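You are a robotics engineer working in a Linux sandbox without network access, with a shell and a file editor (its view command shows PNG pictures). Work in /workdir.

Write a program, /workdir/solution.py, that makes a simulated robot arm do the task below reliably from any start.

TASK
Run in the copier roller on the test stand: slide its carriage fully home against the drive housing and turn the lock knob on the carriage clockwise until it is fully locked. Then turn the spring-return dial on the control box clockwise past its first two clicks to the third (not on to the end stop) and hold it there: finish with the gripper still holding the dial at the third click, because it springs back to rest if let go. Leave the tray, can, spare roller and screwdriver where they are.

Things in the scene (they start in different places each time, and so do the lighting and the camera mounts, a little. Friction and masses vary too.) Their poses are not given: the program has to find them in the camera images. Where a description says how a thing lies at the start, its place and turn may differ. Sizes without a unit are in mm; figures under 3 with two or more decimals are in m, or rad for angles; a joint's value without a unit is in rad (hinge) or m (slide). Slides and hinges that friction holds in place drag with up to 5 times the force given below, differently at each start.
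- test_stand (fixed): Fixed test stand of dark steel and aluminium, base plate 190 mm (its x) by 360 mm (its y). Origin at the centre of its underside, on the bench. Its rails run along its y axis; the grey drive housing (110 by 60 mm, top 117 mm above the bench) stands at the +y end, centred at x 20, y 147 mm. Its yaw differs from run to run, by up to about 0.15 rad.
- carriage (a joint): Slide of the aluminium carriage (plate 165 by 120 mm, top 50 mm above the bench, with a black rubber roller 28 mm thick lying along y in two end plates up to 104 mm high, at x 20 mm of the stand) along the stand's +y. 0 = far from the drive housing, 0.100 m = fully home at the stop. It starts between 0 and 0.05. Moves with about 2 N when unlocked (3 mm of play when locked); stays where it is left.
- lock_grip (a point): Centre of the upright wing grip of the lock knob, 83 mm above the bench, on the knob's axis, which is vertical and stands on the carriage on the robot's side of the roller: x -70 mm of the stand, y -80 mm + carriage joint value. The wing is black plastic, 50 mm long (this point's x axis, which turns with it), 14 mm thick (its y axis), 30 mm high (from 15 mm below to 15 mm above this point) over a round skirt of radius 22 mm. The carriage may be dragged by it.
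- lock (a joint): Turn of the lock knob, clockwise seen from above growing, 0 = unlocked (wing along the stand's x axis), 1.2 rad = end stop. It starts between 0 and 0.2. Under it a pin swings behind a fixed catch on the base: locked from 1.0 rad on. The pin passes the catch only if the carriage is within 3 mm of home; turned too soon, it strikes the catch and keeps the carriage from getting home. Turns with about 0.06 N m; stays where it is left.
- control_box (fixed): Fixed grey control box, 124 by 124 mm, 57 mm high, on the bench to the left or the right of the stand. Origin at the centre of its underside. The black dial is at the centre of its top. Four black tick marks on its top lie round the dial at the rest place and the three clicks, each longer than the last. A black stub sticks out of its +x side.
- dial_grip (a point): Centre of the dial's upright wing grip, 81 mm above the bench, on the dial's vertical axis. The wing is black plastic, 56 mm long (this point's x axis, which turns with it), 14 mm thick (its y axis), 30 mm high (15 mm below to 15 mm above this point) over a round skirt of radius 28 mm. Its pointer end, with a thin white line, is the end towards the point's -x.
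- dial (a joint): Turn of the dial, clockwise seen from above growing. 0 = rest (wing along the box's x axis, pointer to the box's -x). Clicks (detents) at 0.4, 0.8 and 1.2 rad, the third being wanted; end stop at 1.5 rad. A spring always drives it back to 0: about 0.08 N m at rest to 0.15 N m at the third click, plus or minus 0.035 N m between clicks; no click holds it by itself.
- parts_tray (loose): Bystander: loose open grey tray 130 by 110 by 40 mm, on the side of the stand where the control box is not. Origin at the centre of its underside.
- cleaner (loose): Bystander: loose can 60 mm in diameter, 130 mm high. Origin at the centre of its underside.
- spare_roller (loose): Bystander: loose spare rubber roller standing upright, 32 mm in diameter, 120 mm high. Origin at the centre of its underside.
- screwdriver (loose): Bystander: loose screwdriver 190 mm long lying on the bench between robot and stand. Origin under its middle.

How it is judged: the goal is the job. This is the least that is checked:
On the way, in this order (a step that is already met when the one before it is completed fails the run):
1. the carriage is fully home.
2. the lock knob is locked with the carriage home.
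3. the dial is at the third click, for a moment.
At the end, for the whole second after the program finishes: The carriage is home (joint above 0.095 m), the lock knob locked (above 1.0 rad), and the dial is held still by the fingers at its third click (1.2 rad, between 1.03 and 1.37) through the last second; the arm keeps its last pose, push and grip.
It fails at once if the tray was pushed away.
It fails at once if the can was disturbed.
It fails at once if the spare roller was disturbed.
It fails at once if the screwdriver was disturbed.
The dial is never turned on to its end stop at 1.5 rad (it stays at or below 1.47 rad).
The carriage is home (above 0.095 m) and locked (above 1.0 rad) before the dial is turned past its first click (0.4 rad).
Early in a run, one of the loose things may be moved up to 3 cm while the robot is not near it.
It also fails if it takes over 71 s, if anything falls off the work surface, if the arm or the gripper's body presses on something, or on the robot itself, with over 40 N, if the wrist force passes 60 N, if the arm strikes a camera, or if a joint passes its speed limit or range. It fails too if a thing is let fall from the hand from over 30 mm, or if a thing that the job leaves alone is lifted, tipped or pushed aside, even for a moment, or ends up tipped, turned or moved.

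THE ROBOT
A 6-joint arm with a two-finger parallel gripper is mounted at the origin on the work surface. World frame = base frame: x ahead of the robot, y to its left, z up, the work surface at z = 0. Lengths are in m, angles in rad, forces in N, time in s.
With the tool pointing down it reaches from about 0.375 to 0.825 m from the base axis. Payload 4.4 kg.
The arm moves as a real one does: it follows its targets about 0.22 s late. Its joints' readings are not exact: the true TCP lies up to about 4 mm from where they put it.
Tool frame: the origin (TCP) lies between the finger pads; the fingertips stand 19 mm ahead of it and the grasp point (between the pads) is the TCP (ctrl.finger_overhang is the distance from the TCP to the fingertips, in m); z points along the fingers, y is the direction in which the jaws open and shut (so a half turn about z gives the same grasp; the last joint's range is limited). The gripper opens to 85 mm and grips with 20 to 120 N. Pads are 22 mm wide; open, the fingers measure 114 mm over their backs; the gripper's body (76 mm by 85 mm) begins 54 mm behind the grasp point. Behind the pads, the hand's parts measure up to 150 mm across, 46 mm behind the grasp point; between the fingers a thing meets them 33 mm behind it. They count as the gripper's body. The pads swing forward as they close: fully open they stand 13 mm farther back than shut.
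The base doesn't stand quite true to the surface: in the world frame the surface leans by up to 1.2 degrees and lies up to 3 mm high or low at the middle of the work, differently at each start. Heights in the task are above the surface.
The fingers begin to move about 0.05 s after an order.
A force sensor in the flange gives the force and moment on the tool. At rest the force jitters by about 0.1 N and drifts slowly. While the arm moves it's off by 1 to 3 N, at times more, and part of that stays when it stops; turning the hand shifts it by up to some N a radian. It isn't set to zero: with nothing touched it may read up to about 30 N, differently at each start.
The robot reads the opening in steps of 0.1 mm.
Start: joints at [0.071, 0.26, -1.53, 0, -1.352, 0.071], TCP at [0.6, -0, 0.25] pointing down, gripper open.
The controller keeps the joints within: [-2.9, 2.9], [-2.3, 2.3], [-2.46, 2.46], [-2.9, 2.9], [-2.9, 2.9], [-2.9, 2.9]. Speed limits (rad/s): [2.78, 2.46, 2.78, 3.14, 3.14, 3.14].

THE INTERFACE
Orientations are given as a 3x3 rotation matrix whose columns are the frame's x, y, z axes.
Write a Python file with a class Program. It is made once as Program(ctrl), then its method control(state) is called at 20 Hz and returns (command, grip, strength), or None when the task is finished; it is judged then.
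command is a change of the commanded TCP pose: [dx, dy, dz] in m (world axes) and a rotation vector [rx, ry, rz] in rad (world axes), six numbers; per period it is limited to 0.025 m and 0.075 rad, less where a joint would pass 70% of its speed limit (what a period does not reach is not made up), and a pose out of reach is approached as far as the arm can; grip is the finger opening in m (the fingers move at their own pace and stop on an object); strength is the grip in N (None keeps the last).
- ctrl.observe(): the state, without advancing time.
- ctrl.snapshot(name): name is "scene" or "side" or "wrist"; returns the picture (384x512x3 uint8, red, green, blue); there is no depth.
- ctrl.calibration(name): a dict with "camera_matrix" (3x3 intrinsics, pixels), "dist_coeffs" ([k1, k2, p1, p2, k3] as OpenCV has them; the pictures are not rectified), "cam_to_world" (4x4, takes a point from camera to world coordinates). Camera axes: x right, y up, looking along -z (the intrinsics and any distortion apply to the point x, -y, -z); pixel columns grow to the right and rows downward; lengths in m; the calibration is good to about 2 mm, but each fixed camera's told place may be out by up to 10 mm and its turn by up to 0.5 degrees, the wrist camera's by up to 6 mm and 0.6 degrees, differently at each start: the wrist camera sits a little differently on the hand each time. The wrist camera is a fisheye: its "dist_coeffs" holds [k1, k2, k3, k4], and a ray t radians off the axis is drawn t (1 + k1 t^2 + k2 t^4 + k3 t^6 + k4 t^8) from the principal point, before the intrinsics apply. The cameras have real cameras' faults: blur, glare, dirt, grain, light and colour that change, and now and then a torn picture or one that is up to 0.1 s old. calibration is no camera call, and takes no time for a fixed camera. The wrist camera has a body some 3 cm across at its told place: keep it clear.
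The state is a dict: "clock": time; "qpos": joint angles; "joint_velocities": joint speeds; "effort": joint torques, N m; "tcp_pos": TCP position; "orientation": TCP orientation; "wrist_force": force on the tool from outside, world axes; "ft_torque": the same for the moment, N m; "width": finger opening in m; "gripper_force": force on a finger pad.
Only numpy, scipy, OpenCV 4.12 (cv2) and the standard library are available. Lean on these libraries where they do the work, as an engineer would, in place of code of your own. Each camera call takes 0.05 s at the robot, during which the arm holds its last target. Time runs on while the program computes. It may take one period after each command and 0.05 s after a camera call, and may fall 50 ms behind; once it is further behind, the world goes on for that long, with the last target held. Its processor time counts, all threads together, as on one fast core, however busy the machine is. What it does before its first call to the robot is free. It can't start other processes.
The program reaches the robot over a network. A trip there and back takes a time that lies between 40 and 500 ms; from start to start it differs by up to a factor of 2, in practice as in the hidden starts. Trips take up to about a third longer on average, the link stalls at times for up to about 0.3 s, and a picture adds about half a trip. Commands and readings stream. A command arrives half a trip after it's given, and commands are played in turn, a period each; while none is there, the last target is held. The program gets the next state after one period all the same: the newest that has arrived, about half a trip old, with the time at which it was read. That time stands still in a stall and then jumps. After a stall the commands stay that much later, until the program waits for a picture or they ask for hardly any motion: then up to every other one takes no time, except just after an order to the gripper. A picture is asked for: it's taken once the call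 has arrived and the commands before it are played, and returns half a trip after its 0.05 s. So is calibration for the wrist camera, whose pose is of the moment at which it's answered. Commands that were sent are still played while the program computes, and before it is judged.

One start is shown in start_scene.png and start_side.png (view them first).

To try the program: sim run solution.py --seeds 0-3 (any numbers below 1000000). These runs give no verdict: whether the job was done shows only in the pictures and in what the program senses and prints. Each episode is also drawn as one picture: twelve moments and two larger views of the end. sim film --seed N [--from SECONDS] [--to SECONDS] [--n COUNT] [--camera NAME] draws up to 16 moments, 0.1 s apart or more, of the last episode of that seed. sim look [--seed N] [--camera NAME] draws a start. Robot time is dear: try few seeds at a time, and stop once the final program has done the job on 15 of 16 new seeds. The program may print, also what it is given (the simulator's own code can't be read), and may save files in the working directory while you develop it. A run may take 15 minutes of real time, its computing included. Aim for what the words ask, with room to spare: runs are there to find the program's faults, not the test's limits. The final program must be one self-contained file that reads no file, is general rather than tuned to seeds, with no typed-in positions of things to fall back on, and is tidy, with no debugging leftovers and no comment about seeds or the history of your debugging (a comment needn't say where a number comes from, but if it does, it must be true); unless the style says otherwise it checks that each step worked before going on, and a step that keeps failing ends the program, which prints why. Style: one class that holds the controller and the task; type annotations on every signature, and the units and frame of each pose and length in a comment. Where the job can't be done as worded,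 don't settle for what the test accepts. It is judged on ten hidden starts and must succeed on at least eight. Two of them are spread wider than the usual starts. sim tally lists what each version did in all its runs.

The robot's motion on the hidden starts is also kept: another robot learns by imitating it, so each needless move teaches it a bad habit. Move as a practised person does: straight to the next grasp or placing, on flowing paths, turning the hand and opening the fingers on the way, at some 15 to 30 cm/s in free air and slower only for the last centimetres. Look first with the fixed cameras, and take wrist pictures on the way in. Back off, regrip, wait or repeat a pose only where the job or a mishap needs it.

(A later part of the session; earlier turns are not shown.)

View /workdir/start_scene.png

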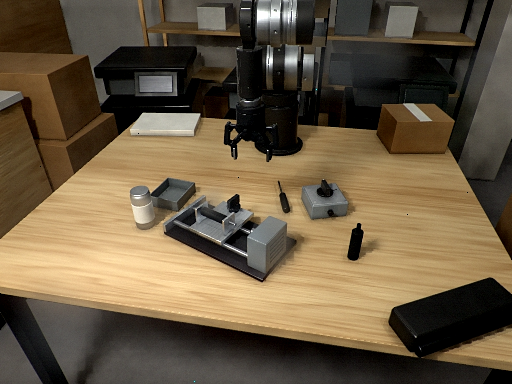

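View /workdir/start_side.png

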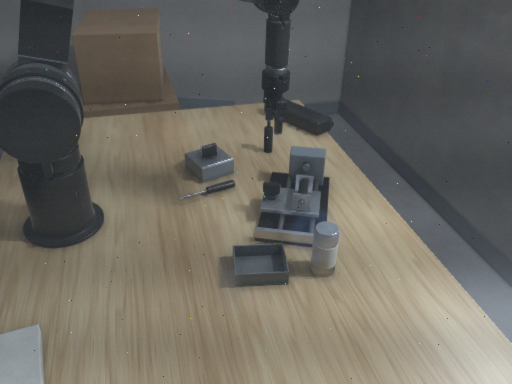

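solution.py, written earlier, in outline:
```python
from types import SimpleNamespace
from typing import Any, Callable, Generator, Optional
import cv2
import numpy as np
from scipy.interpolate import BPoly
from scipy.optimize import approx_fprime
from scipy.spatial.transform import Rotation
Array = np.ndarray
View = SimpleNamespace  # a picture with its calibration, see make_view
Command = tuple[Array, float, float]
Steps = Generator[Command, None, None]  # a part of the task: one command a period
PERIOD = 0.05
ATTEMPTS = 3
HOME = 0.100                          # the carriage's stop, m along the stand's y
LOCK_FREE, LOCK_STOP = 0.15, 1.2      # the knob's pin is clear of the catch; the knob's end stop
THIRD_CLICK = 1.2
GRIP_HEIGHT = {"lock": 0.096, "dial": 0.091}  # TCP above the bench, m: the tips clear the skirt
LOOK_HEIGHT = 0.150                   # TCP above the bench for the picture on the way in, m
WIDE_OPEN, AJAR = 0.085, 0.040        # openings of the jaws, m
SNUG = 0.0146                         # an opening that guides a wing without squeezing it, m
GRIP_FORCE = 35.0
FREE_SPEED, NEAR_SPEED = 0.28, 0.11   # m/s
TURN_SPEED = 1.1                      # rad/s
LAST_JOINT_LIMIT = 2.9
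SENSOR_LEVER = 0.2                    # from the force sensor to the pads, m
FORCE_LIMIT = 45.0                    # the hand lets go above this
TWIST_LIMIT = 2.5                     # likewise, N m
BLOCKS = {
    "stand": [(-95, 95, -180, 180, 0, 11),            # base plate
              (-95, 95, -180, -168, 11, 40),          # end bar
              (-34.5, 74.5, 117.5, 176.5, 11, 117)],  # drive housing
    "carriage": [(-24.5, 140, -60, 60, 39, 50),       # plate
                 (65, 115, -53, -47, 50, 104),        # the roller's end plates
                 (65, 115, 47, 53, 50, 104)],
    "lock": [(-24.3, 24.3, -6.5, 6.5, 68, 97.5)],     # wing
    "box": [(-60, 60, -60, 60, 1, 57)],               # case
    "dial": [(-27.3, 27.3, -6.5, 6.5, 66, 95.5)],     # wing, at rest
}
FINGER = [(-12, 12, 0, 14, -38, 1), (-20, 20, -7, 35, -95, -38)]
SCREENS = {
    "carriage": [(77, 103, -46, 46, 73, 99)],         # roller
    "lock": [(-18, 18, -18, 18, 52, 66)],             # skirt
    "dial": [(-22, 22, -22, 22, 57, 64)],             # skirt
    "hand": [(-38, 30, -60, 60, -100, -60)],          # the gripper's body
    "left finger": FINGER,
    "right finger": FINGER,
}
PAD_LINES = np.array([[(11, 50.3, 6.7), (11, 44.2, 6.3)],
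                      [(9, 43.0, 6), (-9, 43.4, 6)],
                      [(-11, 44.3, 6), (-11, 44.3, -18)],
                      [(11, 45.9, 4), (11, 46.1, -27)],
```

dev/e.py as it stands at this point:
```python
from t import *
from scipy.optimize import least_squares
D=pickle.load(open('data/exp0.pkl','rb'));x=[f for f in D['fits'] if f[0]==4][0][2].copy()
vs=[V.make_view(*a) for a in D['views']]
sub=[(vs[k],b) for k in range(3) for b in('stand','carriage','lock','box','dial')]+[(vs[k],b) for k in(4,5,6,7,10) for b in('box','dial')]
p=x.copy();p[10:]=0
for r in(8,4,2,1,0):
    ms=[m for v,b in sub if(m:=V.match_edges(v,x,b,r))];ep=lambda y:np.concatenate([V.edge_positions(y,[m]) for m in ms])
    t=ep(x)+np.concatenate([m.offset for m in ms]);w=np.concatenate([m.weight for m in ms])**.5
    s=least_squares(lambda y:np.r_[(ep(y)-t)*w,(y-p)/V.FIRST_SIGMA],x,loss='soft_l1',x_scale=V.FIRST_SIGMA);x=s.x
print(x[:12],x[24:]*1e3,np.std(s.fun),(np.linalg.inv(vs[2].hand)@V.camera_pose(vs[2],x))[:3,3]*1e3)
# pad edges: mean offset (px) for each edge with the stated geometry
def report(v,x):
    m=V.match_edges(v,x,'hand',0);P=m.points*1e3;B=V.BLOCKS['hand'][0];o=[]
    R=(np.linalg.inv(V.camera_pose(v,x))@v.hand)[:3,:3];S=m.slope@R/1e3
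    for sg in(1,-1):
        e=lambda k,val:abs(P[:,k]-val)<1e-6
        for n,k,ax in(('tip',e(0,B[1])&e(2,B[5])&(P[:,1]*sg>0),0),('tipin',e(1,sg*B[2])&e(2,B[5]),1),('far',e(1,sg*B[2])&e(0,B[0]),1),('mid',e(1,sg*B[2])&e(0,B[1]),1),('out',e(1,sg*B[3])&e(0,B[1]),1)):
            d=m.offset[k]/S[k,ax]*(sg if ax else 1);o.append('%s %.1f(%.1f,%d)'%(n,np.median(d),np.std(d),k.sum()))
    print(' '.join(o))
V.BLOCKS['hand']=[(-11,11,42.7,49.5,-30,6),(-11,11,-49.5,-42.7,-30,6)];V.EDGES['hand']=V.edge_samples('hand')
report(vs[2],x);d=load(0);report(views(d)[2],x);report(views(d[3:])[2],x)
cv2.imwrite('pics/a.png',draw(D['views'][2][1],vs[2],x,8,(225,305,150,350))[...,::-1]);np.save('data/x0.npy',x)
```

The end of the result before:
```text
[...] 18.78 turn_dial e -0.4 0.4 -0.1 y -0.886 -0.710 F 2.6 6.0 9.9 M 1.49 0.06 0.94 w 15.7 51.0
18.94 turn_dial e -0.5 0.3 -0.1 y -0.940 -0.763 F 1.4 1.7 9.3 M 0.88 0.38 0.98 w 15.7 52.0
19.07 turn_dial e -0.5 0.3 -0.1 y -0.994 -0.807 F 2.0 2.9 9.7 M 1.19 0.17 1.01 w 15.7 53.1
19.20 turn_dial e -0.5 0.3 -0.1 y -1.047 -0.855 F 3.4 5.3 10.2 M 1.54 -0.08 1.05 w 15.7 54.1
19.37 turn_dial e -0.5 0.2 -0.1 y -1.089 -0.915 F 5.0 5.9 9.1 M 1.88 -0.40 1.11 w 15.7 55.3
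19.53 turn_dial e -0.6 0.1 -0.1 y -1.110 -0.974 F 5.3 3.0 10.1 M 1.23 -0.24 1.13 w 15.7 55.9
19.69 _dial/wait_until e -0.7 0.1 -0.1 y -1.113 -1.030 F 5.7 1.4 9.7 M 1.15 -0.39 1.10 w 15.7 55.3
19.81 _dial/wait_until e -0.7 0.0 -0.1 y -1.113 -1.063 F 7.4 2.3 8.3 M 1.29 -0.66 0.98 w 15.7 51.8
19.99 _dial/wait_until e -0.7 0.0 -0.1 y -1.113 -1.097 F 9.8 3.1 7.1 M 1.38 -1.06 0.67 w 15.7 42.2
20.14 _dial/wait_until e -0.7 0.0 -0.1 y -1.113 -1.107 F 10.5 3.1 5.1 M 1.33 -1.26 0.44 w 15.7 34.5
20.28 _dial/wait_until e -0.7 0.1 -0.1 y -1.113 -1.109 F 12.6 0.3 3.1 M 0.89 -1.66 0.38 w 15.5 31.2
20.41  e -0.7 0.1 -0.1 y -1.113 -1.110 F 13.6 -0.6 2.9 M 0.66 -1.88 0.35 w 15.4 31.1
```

```bash
cd /workdir; cat > dev/a.py <<'E'
import sys,pickle,numpy as np,cv2;sys.path.insert(0,'.')
import solution as V
np.set_printoptions(precision=1,suppress=True,linewidth=200)
def draw(im,v,x,S=2,crop=(0,384,0,512)):
    a=cv2.resize((255*(im/255.)**.7).astype(np.uint8),None,fx=S,fy=S,interpolation=cv2.INTER_CUBIC);P=V.body_poses(x)|v.gripper
    for b in V.BLOCKS:
        m=V.match_edges(v,x,b,0)
        if not m: continue
        for u,o,w in zip(V.project(v,V.transform(np.linalg.inv(V.camera_pose(v,x))@P[b],m.points)),m.offset,m.weight):
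            cv2.circle(a,tuple(((u+.5)*S).astype(int)),1,(0,255,0) if abs(o)<1 and w>.25 else (255,0,0),-1)
    return a[crop[0]*S:crop[1]*S,crop[2]*S:crop[3]*S]
if __name__=='__main__':
  T=[]
  for k in sys.argv[1:]:
    D=pickle.load(open(f'data/r{k}.pkl','rb'));x=[f for f in D['fits'] if f[0]==4][0][2]
    for f in D['fits']:
        if f[0]>3: print(f[0],f[2][10:12]*1e3,f[2][24:]*1e3)
    row=[]
    for i,bs in((2,['stand','carriage','lock']),(3,['stand','carriage','lock']),(3,['lock']),(4,['stand','carriage','lock']),(4,['lock']),(5,['box','dial']),(5,['dial'])):
        v=V.make_view(*D['views'][i]);p=x.copy();C=np.eye(30)*1e-12;C[range(10),range(10)]=np.array([.01]*9+[.1])**2
        if bs==['lock']: C[8,8]=C[3,3]=1e-12
        if i==4:p[8:10]=.1,1.2
        y,_,q=V.fit_scene(p,C,[(v,b) for b in bs],8);b=bs[-1];g=lambda s:V.transform(V.body_poses(s)[b],np.array([0,0,.083]))
        print(' view',i,bs,'knob shift',(g(y)-g(p))*1e3,'in hand',V.transform(np.linalg.inv(v.gripper['hand']),g(y))*1e3,'slide %.1f'%(y[8]*1e3),{b:round(float(q[b]),2) for b in q})
        if i>2 and len(bs)>1: row.append(draw(D['views'][i][1],v,y,2,(20,330,100,420)))
    T.append(np.hstack(row))
  cv2.imwrite('pics/a.png',np.vstack(T)[...,::-1])
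E
python3 dev/a.py 0 1; python3 - <<'E'
import pickle,numpy as np
S=[l[1] for f in('r0','r1','exp0') for l in pickle.load(open(f'/workdir/data/{f}.pkl','rb'))['log']]
q=np.array([s['qpos'] for s in S]);p=np.array([s['tcp_pos'] for s in S]);z=np.array([s['orientation'][:,2] for s in S])
r=np.c_[np.cos(q[:,0]),np.sin(q[:,0]),0*q[:,0]];t=np.c_[-r[:,1],r[:,0],0*q[:,0]];a=q[:,1]-q[:,2]
for A,b in((np.c_[(z*t).sum(1),1+0*a],(p*t).sum(1)),(np.c_[(z*r).sum(1),np.sin(q[:,1]),np.sin(a),np.cos(a),1+0*a],(p*r).sum(1))):
    c=np.linalg.lstsq(A,b)[0];print(c,np.std(A@c-b))
E
```

View /workdir/pics/a.png

```text
4 [12.2  3.5] [-2.1  5.5  0.7 -1.9 -0.  -7.8]
5 [11.2  5.6] [-2.7  5.5  0.2 -8.2 -3.3 -6. ]
6 [11.5  6.1] [-2.7  5.6  0.2 -8.4 -3.1 -6.4]
 view 2 ['stand', 'carriage', 'lock'] knob shift [0.5 0.3 0.5] in hand [-22.    1.  164.1] slide 18.7 {'carriage': 0.6, 'lock': 0.68, 'stand': 0.59}
 view 3 ['stand', 'carriage', 'lock'] knob shift [ 0. -0.  0.] in hand [-1.2  0.3 67.8] slide 18.6 {'carriage': 0.58, 'lock': 0.69, 'stand': 0.56}
 view 3 ['lock'] knob shift [-0.3 -0.1 -0.7] in hand [-1.6  0.3 68.6] slide 18.6 {'lock': 0.68}
 view 4 ['stand', 'carriage', 'lock'] knob shift [-0.6 -4.2  0.6] in hand [ 3.3  1.5 10.8] slide 99.2 {'carriage': 0.47, 'lock': 0.59, 'stand': 0.57}
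 view 4 ['lock'] knob shift [-0.7 -4.3  1.5] in hand [3.4 1.7 9.9] slide 100.0 {'lock': 0.61}
 view 5 ['box', 'dial'] knob shift [-2.6 -1.3 -4.5] in hand [-3.9 12.7 74.5] slide 18.6 {'dial': 0.57, 'box': 0.49}
 view 5 ['dial'] knob shift [ 1.  -1.   2.8] in hand [-0.3 12.7 67.3] slide 18.6 {'dial': 0.68}
4 [ 4.1 12.7] [ 4.5  3.9  1.5  1.8  3.6 -5.6]
5 [ 1.4 16.8] [ 4.   3.4  0.9 -6.5  0.6 -4.4]
6 [ 1.4 16.9] [ 4.   3.4  0.9 -6.5  0.8 -4.6]
 view 2 ['stand', 'carriage', 'lock'] knob shift [-0.5  0.8  0.5] in hand [-132.1  -79.6  166.9] slide 35.2 {'carriage': 0.61, 'lock': 0.38, 'stand': 0.51}
 view 3 ['stand', 'carriage', 'lock'] knob shift [ 0.1  0.  -0.1] in hand [-1.  -0.3 68.8] slide 36.3 {'carriage': 0.62, 'lock': 0.55, 'stand': 0.57}
 view 3 ['lock'] knob shift [ 0.6 -0.   1.7] in hand [-0.5 -0.1 67. ] slide 35.8 {'lock': 0.56}
 view 4 ['stand', 'carriage', 'lock'] knob shift [-0.4 -3.6  0.8] in hand [2.3 1.4 9.8] slide 100.5 {'carriage': 0.49, 'lock': 0.53, 'stand': 0.55}
 view 4 ['lock'] knob shift [-0.3 -3.9  1.9] in hand [2.6 1.5 8.7] slide 100.0 {'lock': 0.54}
 view 5 ['box', 'dial'] knob shift [ 0.  -0.3 -1.5] in hand [ 1.5 12.6 74. ] slide 35.8 {'dial': 0.59, 'box': 0.54}
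 view 5 ['dial'] knob shift [ 3.1 -0.1  5.2] in hand [ 4.6 12.6 67.2] slide 35.8 {'dial': 0.67}
[ 0.34653676 -0.04269949] 9.855726581002672e-07
[0.32953903 0.37593898 0.50908643 0.00376209 0.00575842] 9.075588825241983e-05
```

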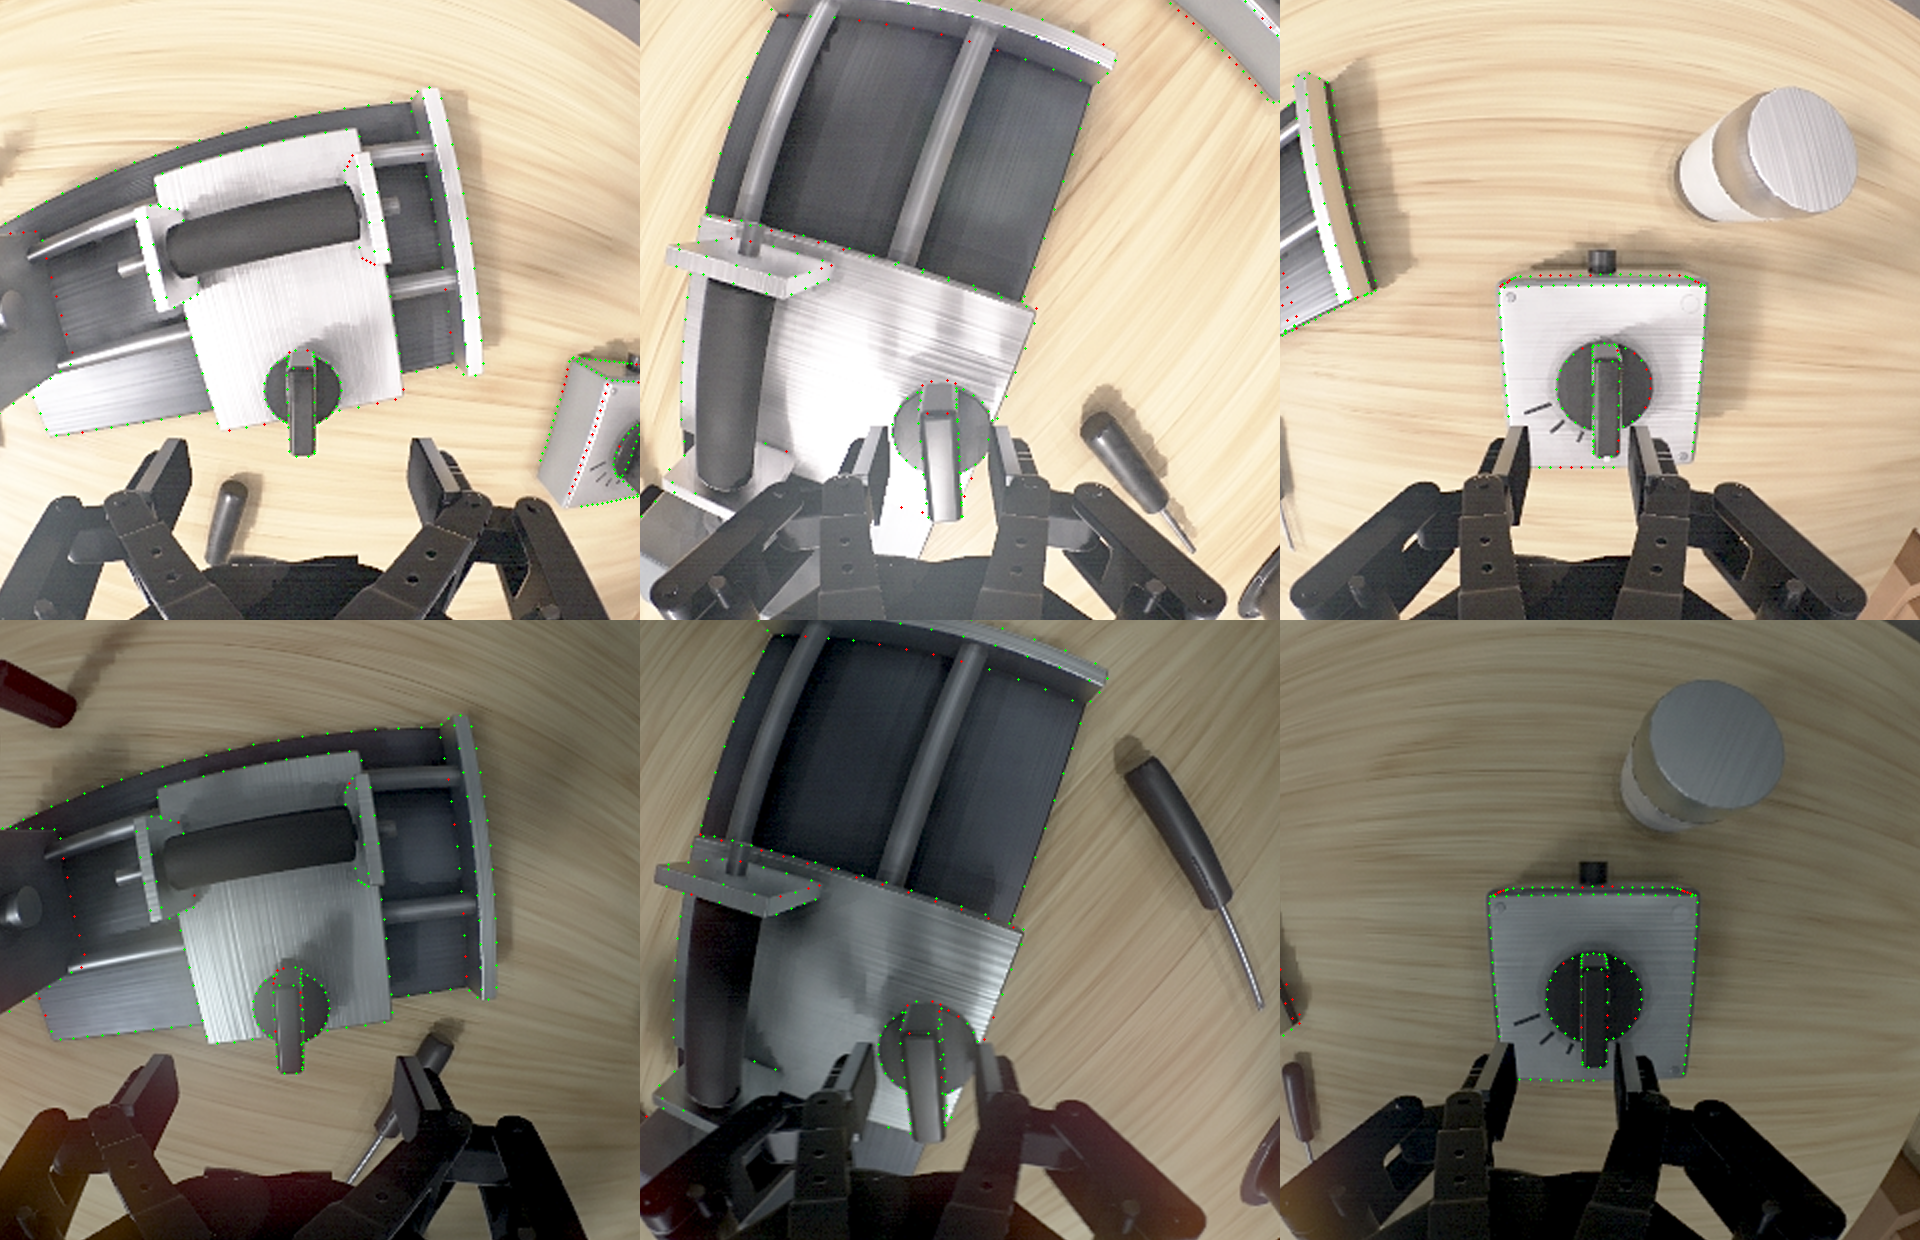

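```bash
cd /workdir; cp data/r0.pkl data/cal0.pkl; cp data/r1.pkl data/cal1.pkl; cat > dev/geo2.py <<'E'
from a import *
V.BLOCKS['box']=[(-60,60,-60,60,1,55),(-58,58,-58,58,56.9,57)]
for b in V.BLOCKS: V.BLOCKS[b]=[np.array(k,float) for k in V.BLOCKS[b]]
for b in V.SKIRTS: V.SKIRTS[b]=np.array(V.SKIRTS[b],float)
V.EDGES.update({b:V.edge_samples(b) for b in V.BLOCKS})
S3=['stand','carriage','lock'];B2=['box','dial'];sets=[];X=[];W=[]
for k in(0,1):
    D=pickle.load(open(f'data/cal{k}.pkl','rb'));vs=[V.make_view(*a) for a in D['views']];W.append(vs[2:4])
    sub=[(vs[i],b,0) for i in range(3) for b in S3+B2]+[(vs[3],b,0) for b in S3]+[(vs[4],b,1) for b in S3]
    if k==0:
        E=pickle.load(open('data/exp0.pkl','rb'))['views']
        for i in(4,5,6,7): n,im,cal,cam,H=E[i];v=V.make_view(n,im,cal|{'cam_to_world':cam},H,.04);sub+=[(v,b,0) for b in B2]
    else: sub+=[(vs[5],b,0) for b in B2]
    x=np.r_[[f for f in D['fits'] if f[0]==4][0][2],.1,1.2];x[25]-=.004;x[0]-=.004;sets.append(sub);X.append(x)
def sc(x,t):
    y=x[:30].copy()
    if t:y[8:10]=x[30:]
    return y
par=[(b,k,j) for b in V.BLOCKS for k in range(len(V.BLOCKS[b])) for j in range(6)]+[(b,-1,j) for b in V.SKIRTS for j in range(2)];n=len(par);tot=np.zeros(n)
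I=np.diag(np.r_[V.FIRST_SIGMA,.01,.1]**-2)
for it,reach in enumerate([8,6,3,2,1,1,0,0,0,0]):
    sg=1e-3 if it<3 else .7;H=np.eye(n)/sg**2;g=-tot/sg**2;back=[]
    for sub,x in zip(sets,X):
        p=x.copy();p[10:30]=0;p[[2,6]]=0
        ms=[(m,t) for v,b,t in sub if(m:=V.match_edges(v,sc(x,t),b,reach))]
        J=V.approx_fprime(x,lambda y:np.concatenate([V.edge_positions(sc(y,t),[m]) for m,t in ms]),1e-6);G=[]
        for m,t in ms:
            R=(np.linalg.inv(V.camera_pose(m.view,x))@V.body_poses(sc(x,t))[m.body])[:3,:3];s=m.slope@R/1e3;P=m.points*1e3;A=np.zeros((len(P),n))
            for c,(b,k,j) in enumerate(par):
                if b!=m.body: continue
                if k<0: r=np.hypot(P[:,0],P[:,1]);A[:,c]=(abs(r-V.SKIRTS[b][0])<1e-6)*(s[:,2] if j else (s[:,:2]*P[:,:2]).sum(1)/r)
                else: B=V.BLOCKS[b][k];A[:,c]=(((P>B[::2]-1e-6)&(P<B[1::2]+1e-6)).all(1)&(abs(P[:,j//2]-B[j])<1e-6))*s[:,j//2]*(not(b=='box' and k==1 and j>3))
            G.append(A)
        G=np.vstack(G);o=np.concatenate([m.offset for m,t in ms]);w=np.concatenate([m.weight for m,t in ms])/(1+(o/(1+reach))**2)
        Hx=np.linalg.inv(J.T*w@J+I);B=G.T*w@J;gx=J.T*w@o+I@(p-x);H+=G.T*w@G-B@Hx@B.T;g+=G.T*w@o-B@Hx@gx;back.append((Hx,gx,B))
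    d=np.linalg.solve(H,g);tot+=d
    for x,(Hx,gx,B) in zip(X,back): x+=Hx@(gx-B.T@d)
    for (b,k,j),e in zip(par,d): (V.SKIRTS[b] if k<0 else V.BLOCKS[b][k])[j]+=e
    V.EDGES.update({b:V.edge_samples(b) for b in V.BLOCKS})
for b in V.BLOCKS: print(b,np.round(V.BLOCKS[b],1))
print(V.SKIRTS)
for x in X: print(x[:12]*1e3,x[24:]*1e3)
# carry the pad lines over to the new mounts (same pixels, x or y plane kept)
for k,x in enumerate(X):
    old=[f for f in pickle.load(open(f'data/cal{k}.pkl','rb'))['fits'] if f[0]==4][0][2];v=W[k][0];Hi=np.linalg.inv(v.gripper['hand'])
    A=Hi@V.camera_pose(v,old);B=Hi@V.camera_pose(v,x);P=V.PAD_LINES.reshape(-1,3)/1e3;ray=(P-A[:3,3])@A[:3,:3]@B[:3,:3].T
    print((B[:3,3]+ray*((P[:,0]-B[0,3])/ray[:,0])[:,None]).reshape(5,6)*1e3);print((B[:3,3]+ray*((.0427-B[1,3])/ray[:,1])[:,None])[2:4]*1e3)
    P=P*[1,-1,1];ray=(P-A[:3,3])@A[:3,:3]@B[:3,:3].T;print((B[:3,3]+ray*((P[:,0]-B[0,3])/ray[:,0])[:,None]).reshape(5,6)*1e3)
E
OMP_NUM_THREADS=1 python3 dev/geo2.py
```

```text
stand [[ -94.8   94.8 -179.3  179.9    0.7   10.7]
 [ -94.7   94.8 -180.2 -168.7   11.6   39.5]
 [ -34.5   74.   118.6  175.8   11.7  116.3]]
carriage [[-23.3 139.9 -59.8  59.6  38.6  49.5]
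 [ 65.1 114.7 -53.1 -46.6  50.1 103.9]
 [ 65.  114.8  47.   53.2  50.2 103.9]]
lock [[-23.8  24.   -6.9   6.2  68.3  97.5]]
box [[-59.3  61.7 -58.7  59.3   1.6  55.8]
 [-58.6  58.4 -58.7  58.8  56.9  57. ]]
dial [[-27.2  27.6  -6.8   6.5  66.7  95.1]]
{'lock': array([21.7, 67.1]), 'dial': array([28. , 64.9])}
[ 618.8   81.3    3.   359.7  553.4 -293.5   -2.9   92.1   18.6  208.1   11.3    4.2] [  -3.5    4.    -0.5   -2.6   -6.7   -4.6   98.  1208.8]
[ 511.6  145.1   -1.4  392.1  567.  -331.    -3.1   87.9   35.5  138.8   -1.3   15.8] [   4.1    0.4   -0.9    5.    -1.8   -3.9   99.7 1203.5]
[[ 11.   48.9   4.2  11.   43.    3.8]
 [  9.   41.8   3.5  -9.   42.5   4.1]
 [-11.   43.4   4.1 -11.   43.3 -19.4]
 [ 11.   44.6   1.5  11.   44.7 -28.7]
 [ 11.   49.9   1.5  11.   50.2 -27.8]]
[[ 7.3 42.7  6.4]
 [-9.6 42.7  4.8]]
[[ 11.  -49.    3.8  11.  -43.1   3.5]
 [  9.  -42.    3.3  -9.  -42.5   3.9]
 [-11.  -43.4   4.  -11.  -43.5 -19.4]
 [ 11.  -44.8   1.2  11.  -45.1 -28.8]
 [ 11.  -50.    1.2  11.  -50.5 -27.9]]
[[ 11.   48.9   1.8  11.   43.    1.4]
 [  9.   41.9   1.3  -9.   42.7   2.5]
 [-11.   43.6   2.7 -11.   43.5 -20.5]
 [ 11.   44.7  -0.8  11.   44.7 -30.4]
 [ 11.   49.8  -0.8  11.   50.  -29.5]]
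[[ 7.3 42.7  4.3]
 [-9.  42.7  2.6]]
[[ 11.  -46.7   1.7  11.  -40.9   1.3]
 [  9.  -39.8   1.2  -9.  -40.7   2.6]
 [-11.  -41.6   2.7 -11.  -41.7 -20.5]
 [ 11.  -42.5  -0.9  11.  -42.8 -30.4]
 [ 11.  -47.6  -0.9  11.  -48.  -29.4]]
```

```bash
cd /workdir; cat > dev/geo3.py <<'E'
from a import *
from scipy.optimize import least_squares
S3=['stand','carriage','lock'];XS=[]
def sc(x,t):
    y=x[:30].copy()
    if t:y[8:10]=x[30:]
    return y
SG=np.r_[V.FIRST_SIGMA,.01,.1]
for k in(0,1):
    D=pickle.load(open(f'data/cal{k}.pkl','rb'));vs=[V.make_view(*a) for a in D['views']]
    x=np.r_[[f for f in D['fits'] if f[0]==4][0][2],.1,1.2];x[25]-=.004;x[0]-=.004;p=x.copy();p[10:30]=0
    for r in(8,3,1,0):
        ms=[(m,i==4) for i in range(5) for b in S3 if(m:=V.match_edges(vs[i],sc(x,i==4),b,r))];ep=lambda y:np.concatenate([V.edge_positions(sc(y,t),[m]) for m,t in ms])
        t=ep(x)+np.concatenate([m.offset for m,_ in ms]);w=np.concatenate([m.weight for m,_ in ms])**.5
        x=least_squares(lambda y:np.r_[(ep(y)-t)*w,(y-p)/SG],x,loss='soft_l1',x_scale=SG).x
    print(x[:12]*1e3,x[24:]*1e3);XS.append(x[:30])
np.save('data/xs.npy',XS)
# per view: where the skirt, wing and top face each say the dial is, for their modelled size
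E=pickle.load(open('data/exp0.pkl','rb'))['views'];x=XS[0];ED=dict(V.EDGES);T=[]
for i in(4,5,6,7,10):
    n,im,cal,cam,H=E[i];v=V.make_view(n,im,cal|{'cam_to_world':cam},H,.04);C=np.eye(30)*1e-12;C[range(4,8),range(4,8)]=1e-4;o=[]
    for nm,b,sel in(('top','box',ED['box'][0][:,2]>.0569),('skirt','dial',abs(ED['dial'][0][:,2]-.0645)<1e-6),('dial','dial',ED['dial'][0][:,2]>0)):
        V.EDGES[b]=(ED[b][0][sel],ED[b][1][sel]);y,_,q=V.fit_scene(x,C,[(v,b)],8);o+=[nm,y[4:7]*1e3,round(q[b],2)]
    print(i,*o)
    T.append(cv2.resize((255*(im[90:290,150:360]/255.)**.8).astype(np.uint8),None,fx=4,fy=4,interpolation=cv2.INTER_CUBIC))
T[2]=cv2.resize(pickle.load(open('data/cal0.pkl','rb'))['views'][3][1][175:275,355:460],None,fx=8,fy=8,interpolation=cv2.INTER_CUBIC)
cv2.imwrite('pics/a.png',np.hstack(T[1:3])[...,::-1])
E
OMP_NUM_THREADS=1 python3 dev/geo3.py
```

View /workdir/pics/a.png

```text
[ 617.9   80.3    3.1  356.   554.7 -292.4   -3.7   83.    18.8  209.7   11.5    3.3] [  -2.7    2.2   -0.2   -1.9   -5.8   -9.2   99.7 1208.9]
[ 511.7  144.3   -2.6  392.8  568.4 -329.4   -3.7   86.7   35.9  132.8   -2.2   12.1] [   4.1    0.1   -1.4    6.5   -3.1   -4.   100.6 1211.2]
4 top [ 549.8 -294.1   -7.7] 0.64 skirt [ 552.2 -294.3   -0.2] 0.75 dial [ 552.9 -294.3    0.4] 0.63
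5 top [ 551.5 -290.6   -7.2] 0.68 skirt [ 552.5 -293.3    0.3] 0.75 dial [ 552.6 -293.     0.1] 0.56
6 top [ 552.8 -296.4   -7. ] 0.64 skirt [ 553.8 -293.8    1.9] 0.79 dial [ 553.7 -294.4    0.3] 0.7
7 top [ 550.3 -295.2   -3. ] 0.57 skirt [ 552.5 -294.     0.3] 0.71 dial [ 552.5 -294.3    0.6] 0.62
10 top [ 549.8 -294.2   -5.2] 0.65 skirt [ 552.5 -294.     0.3] 0.65 dial [ 552.4 -294.4    0.5] 0.62
```

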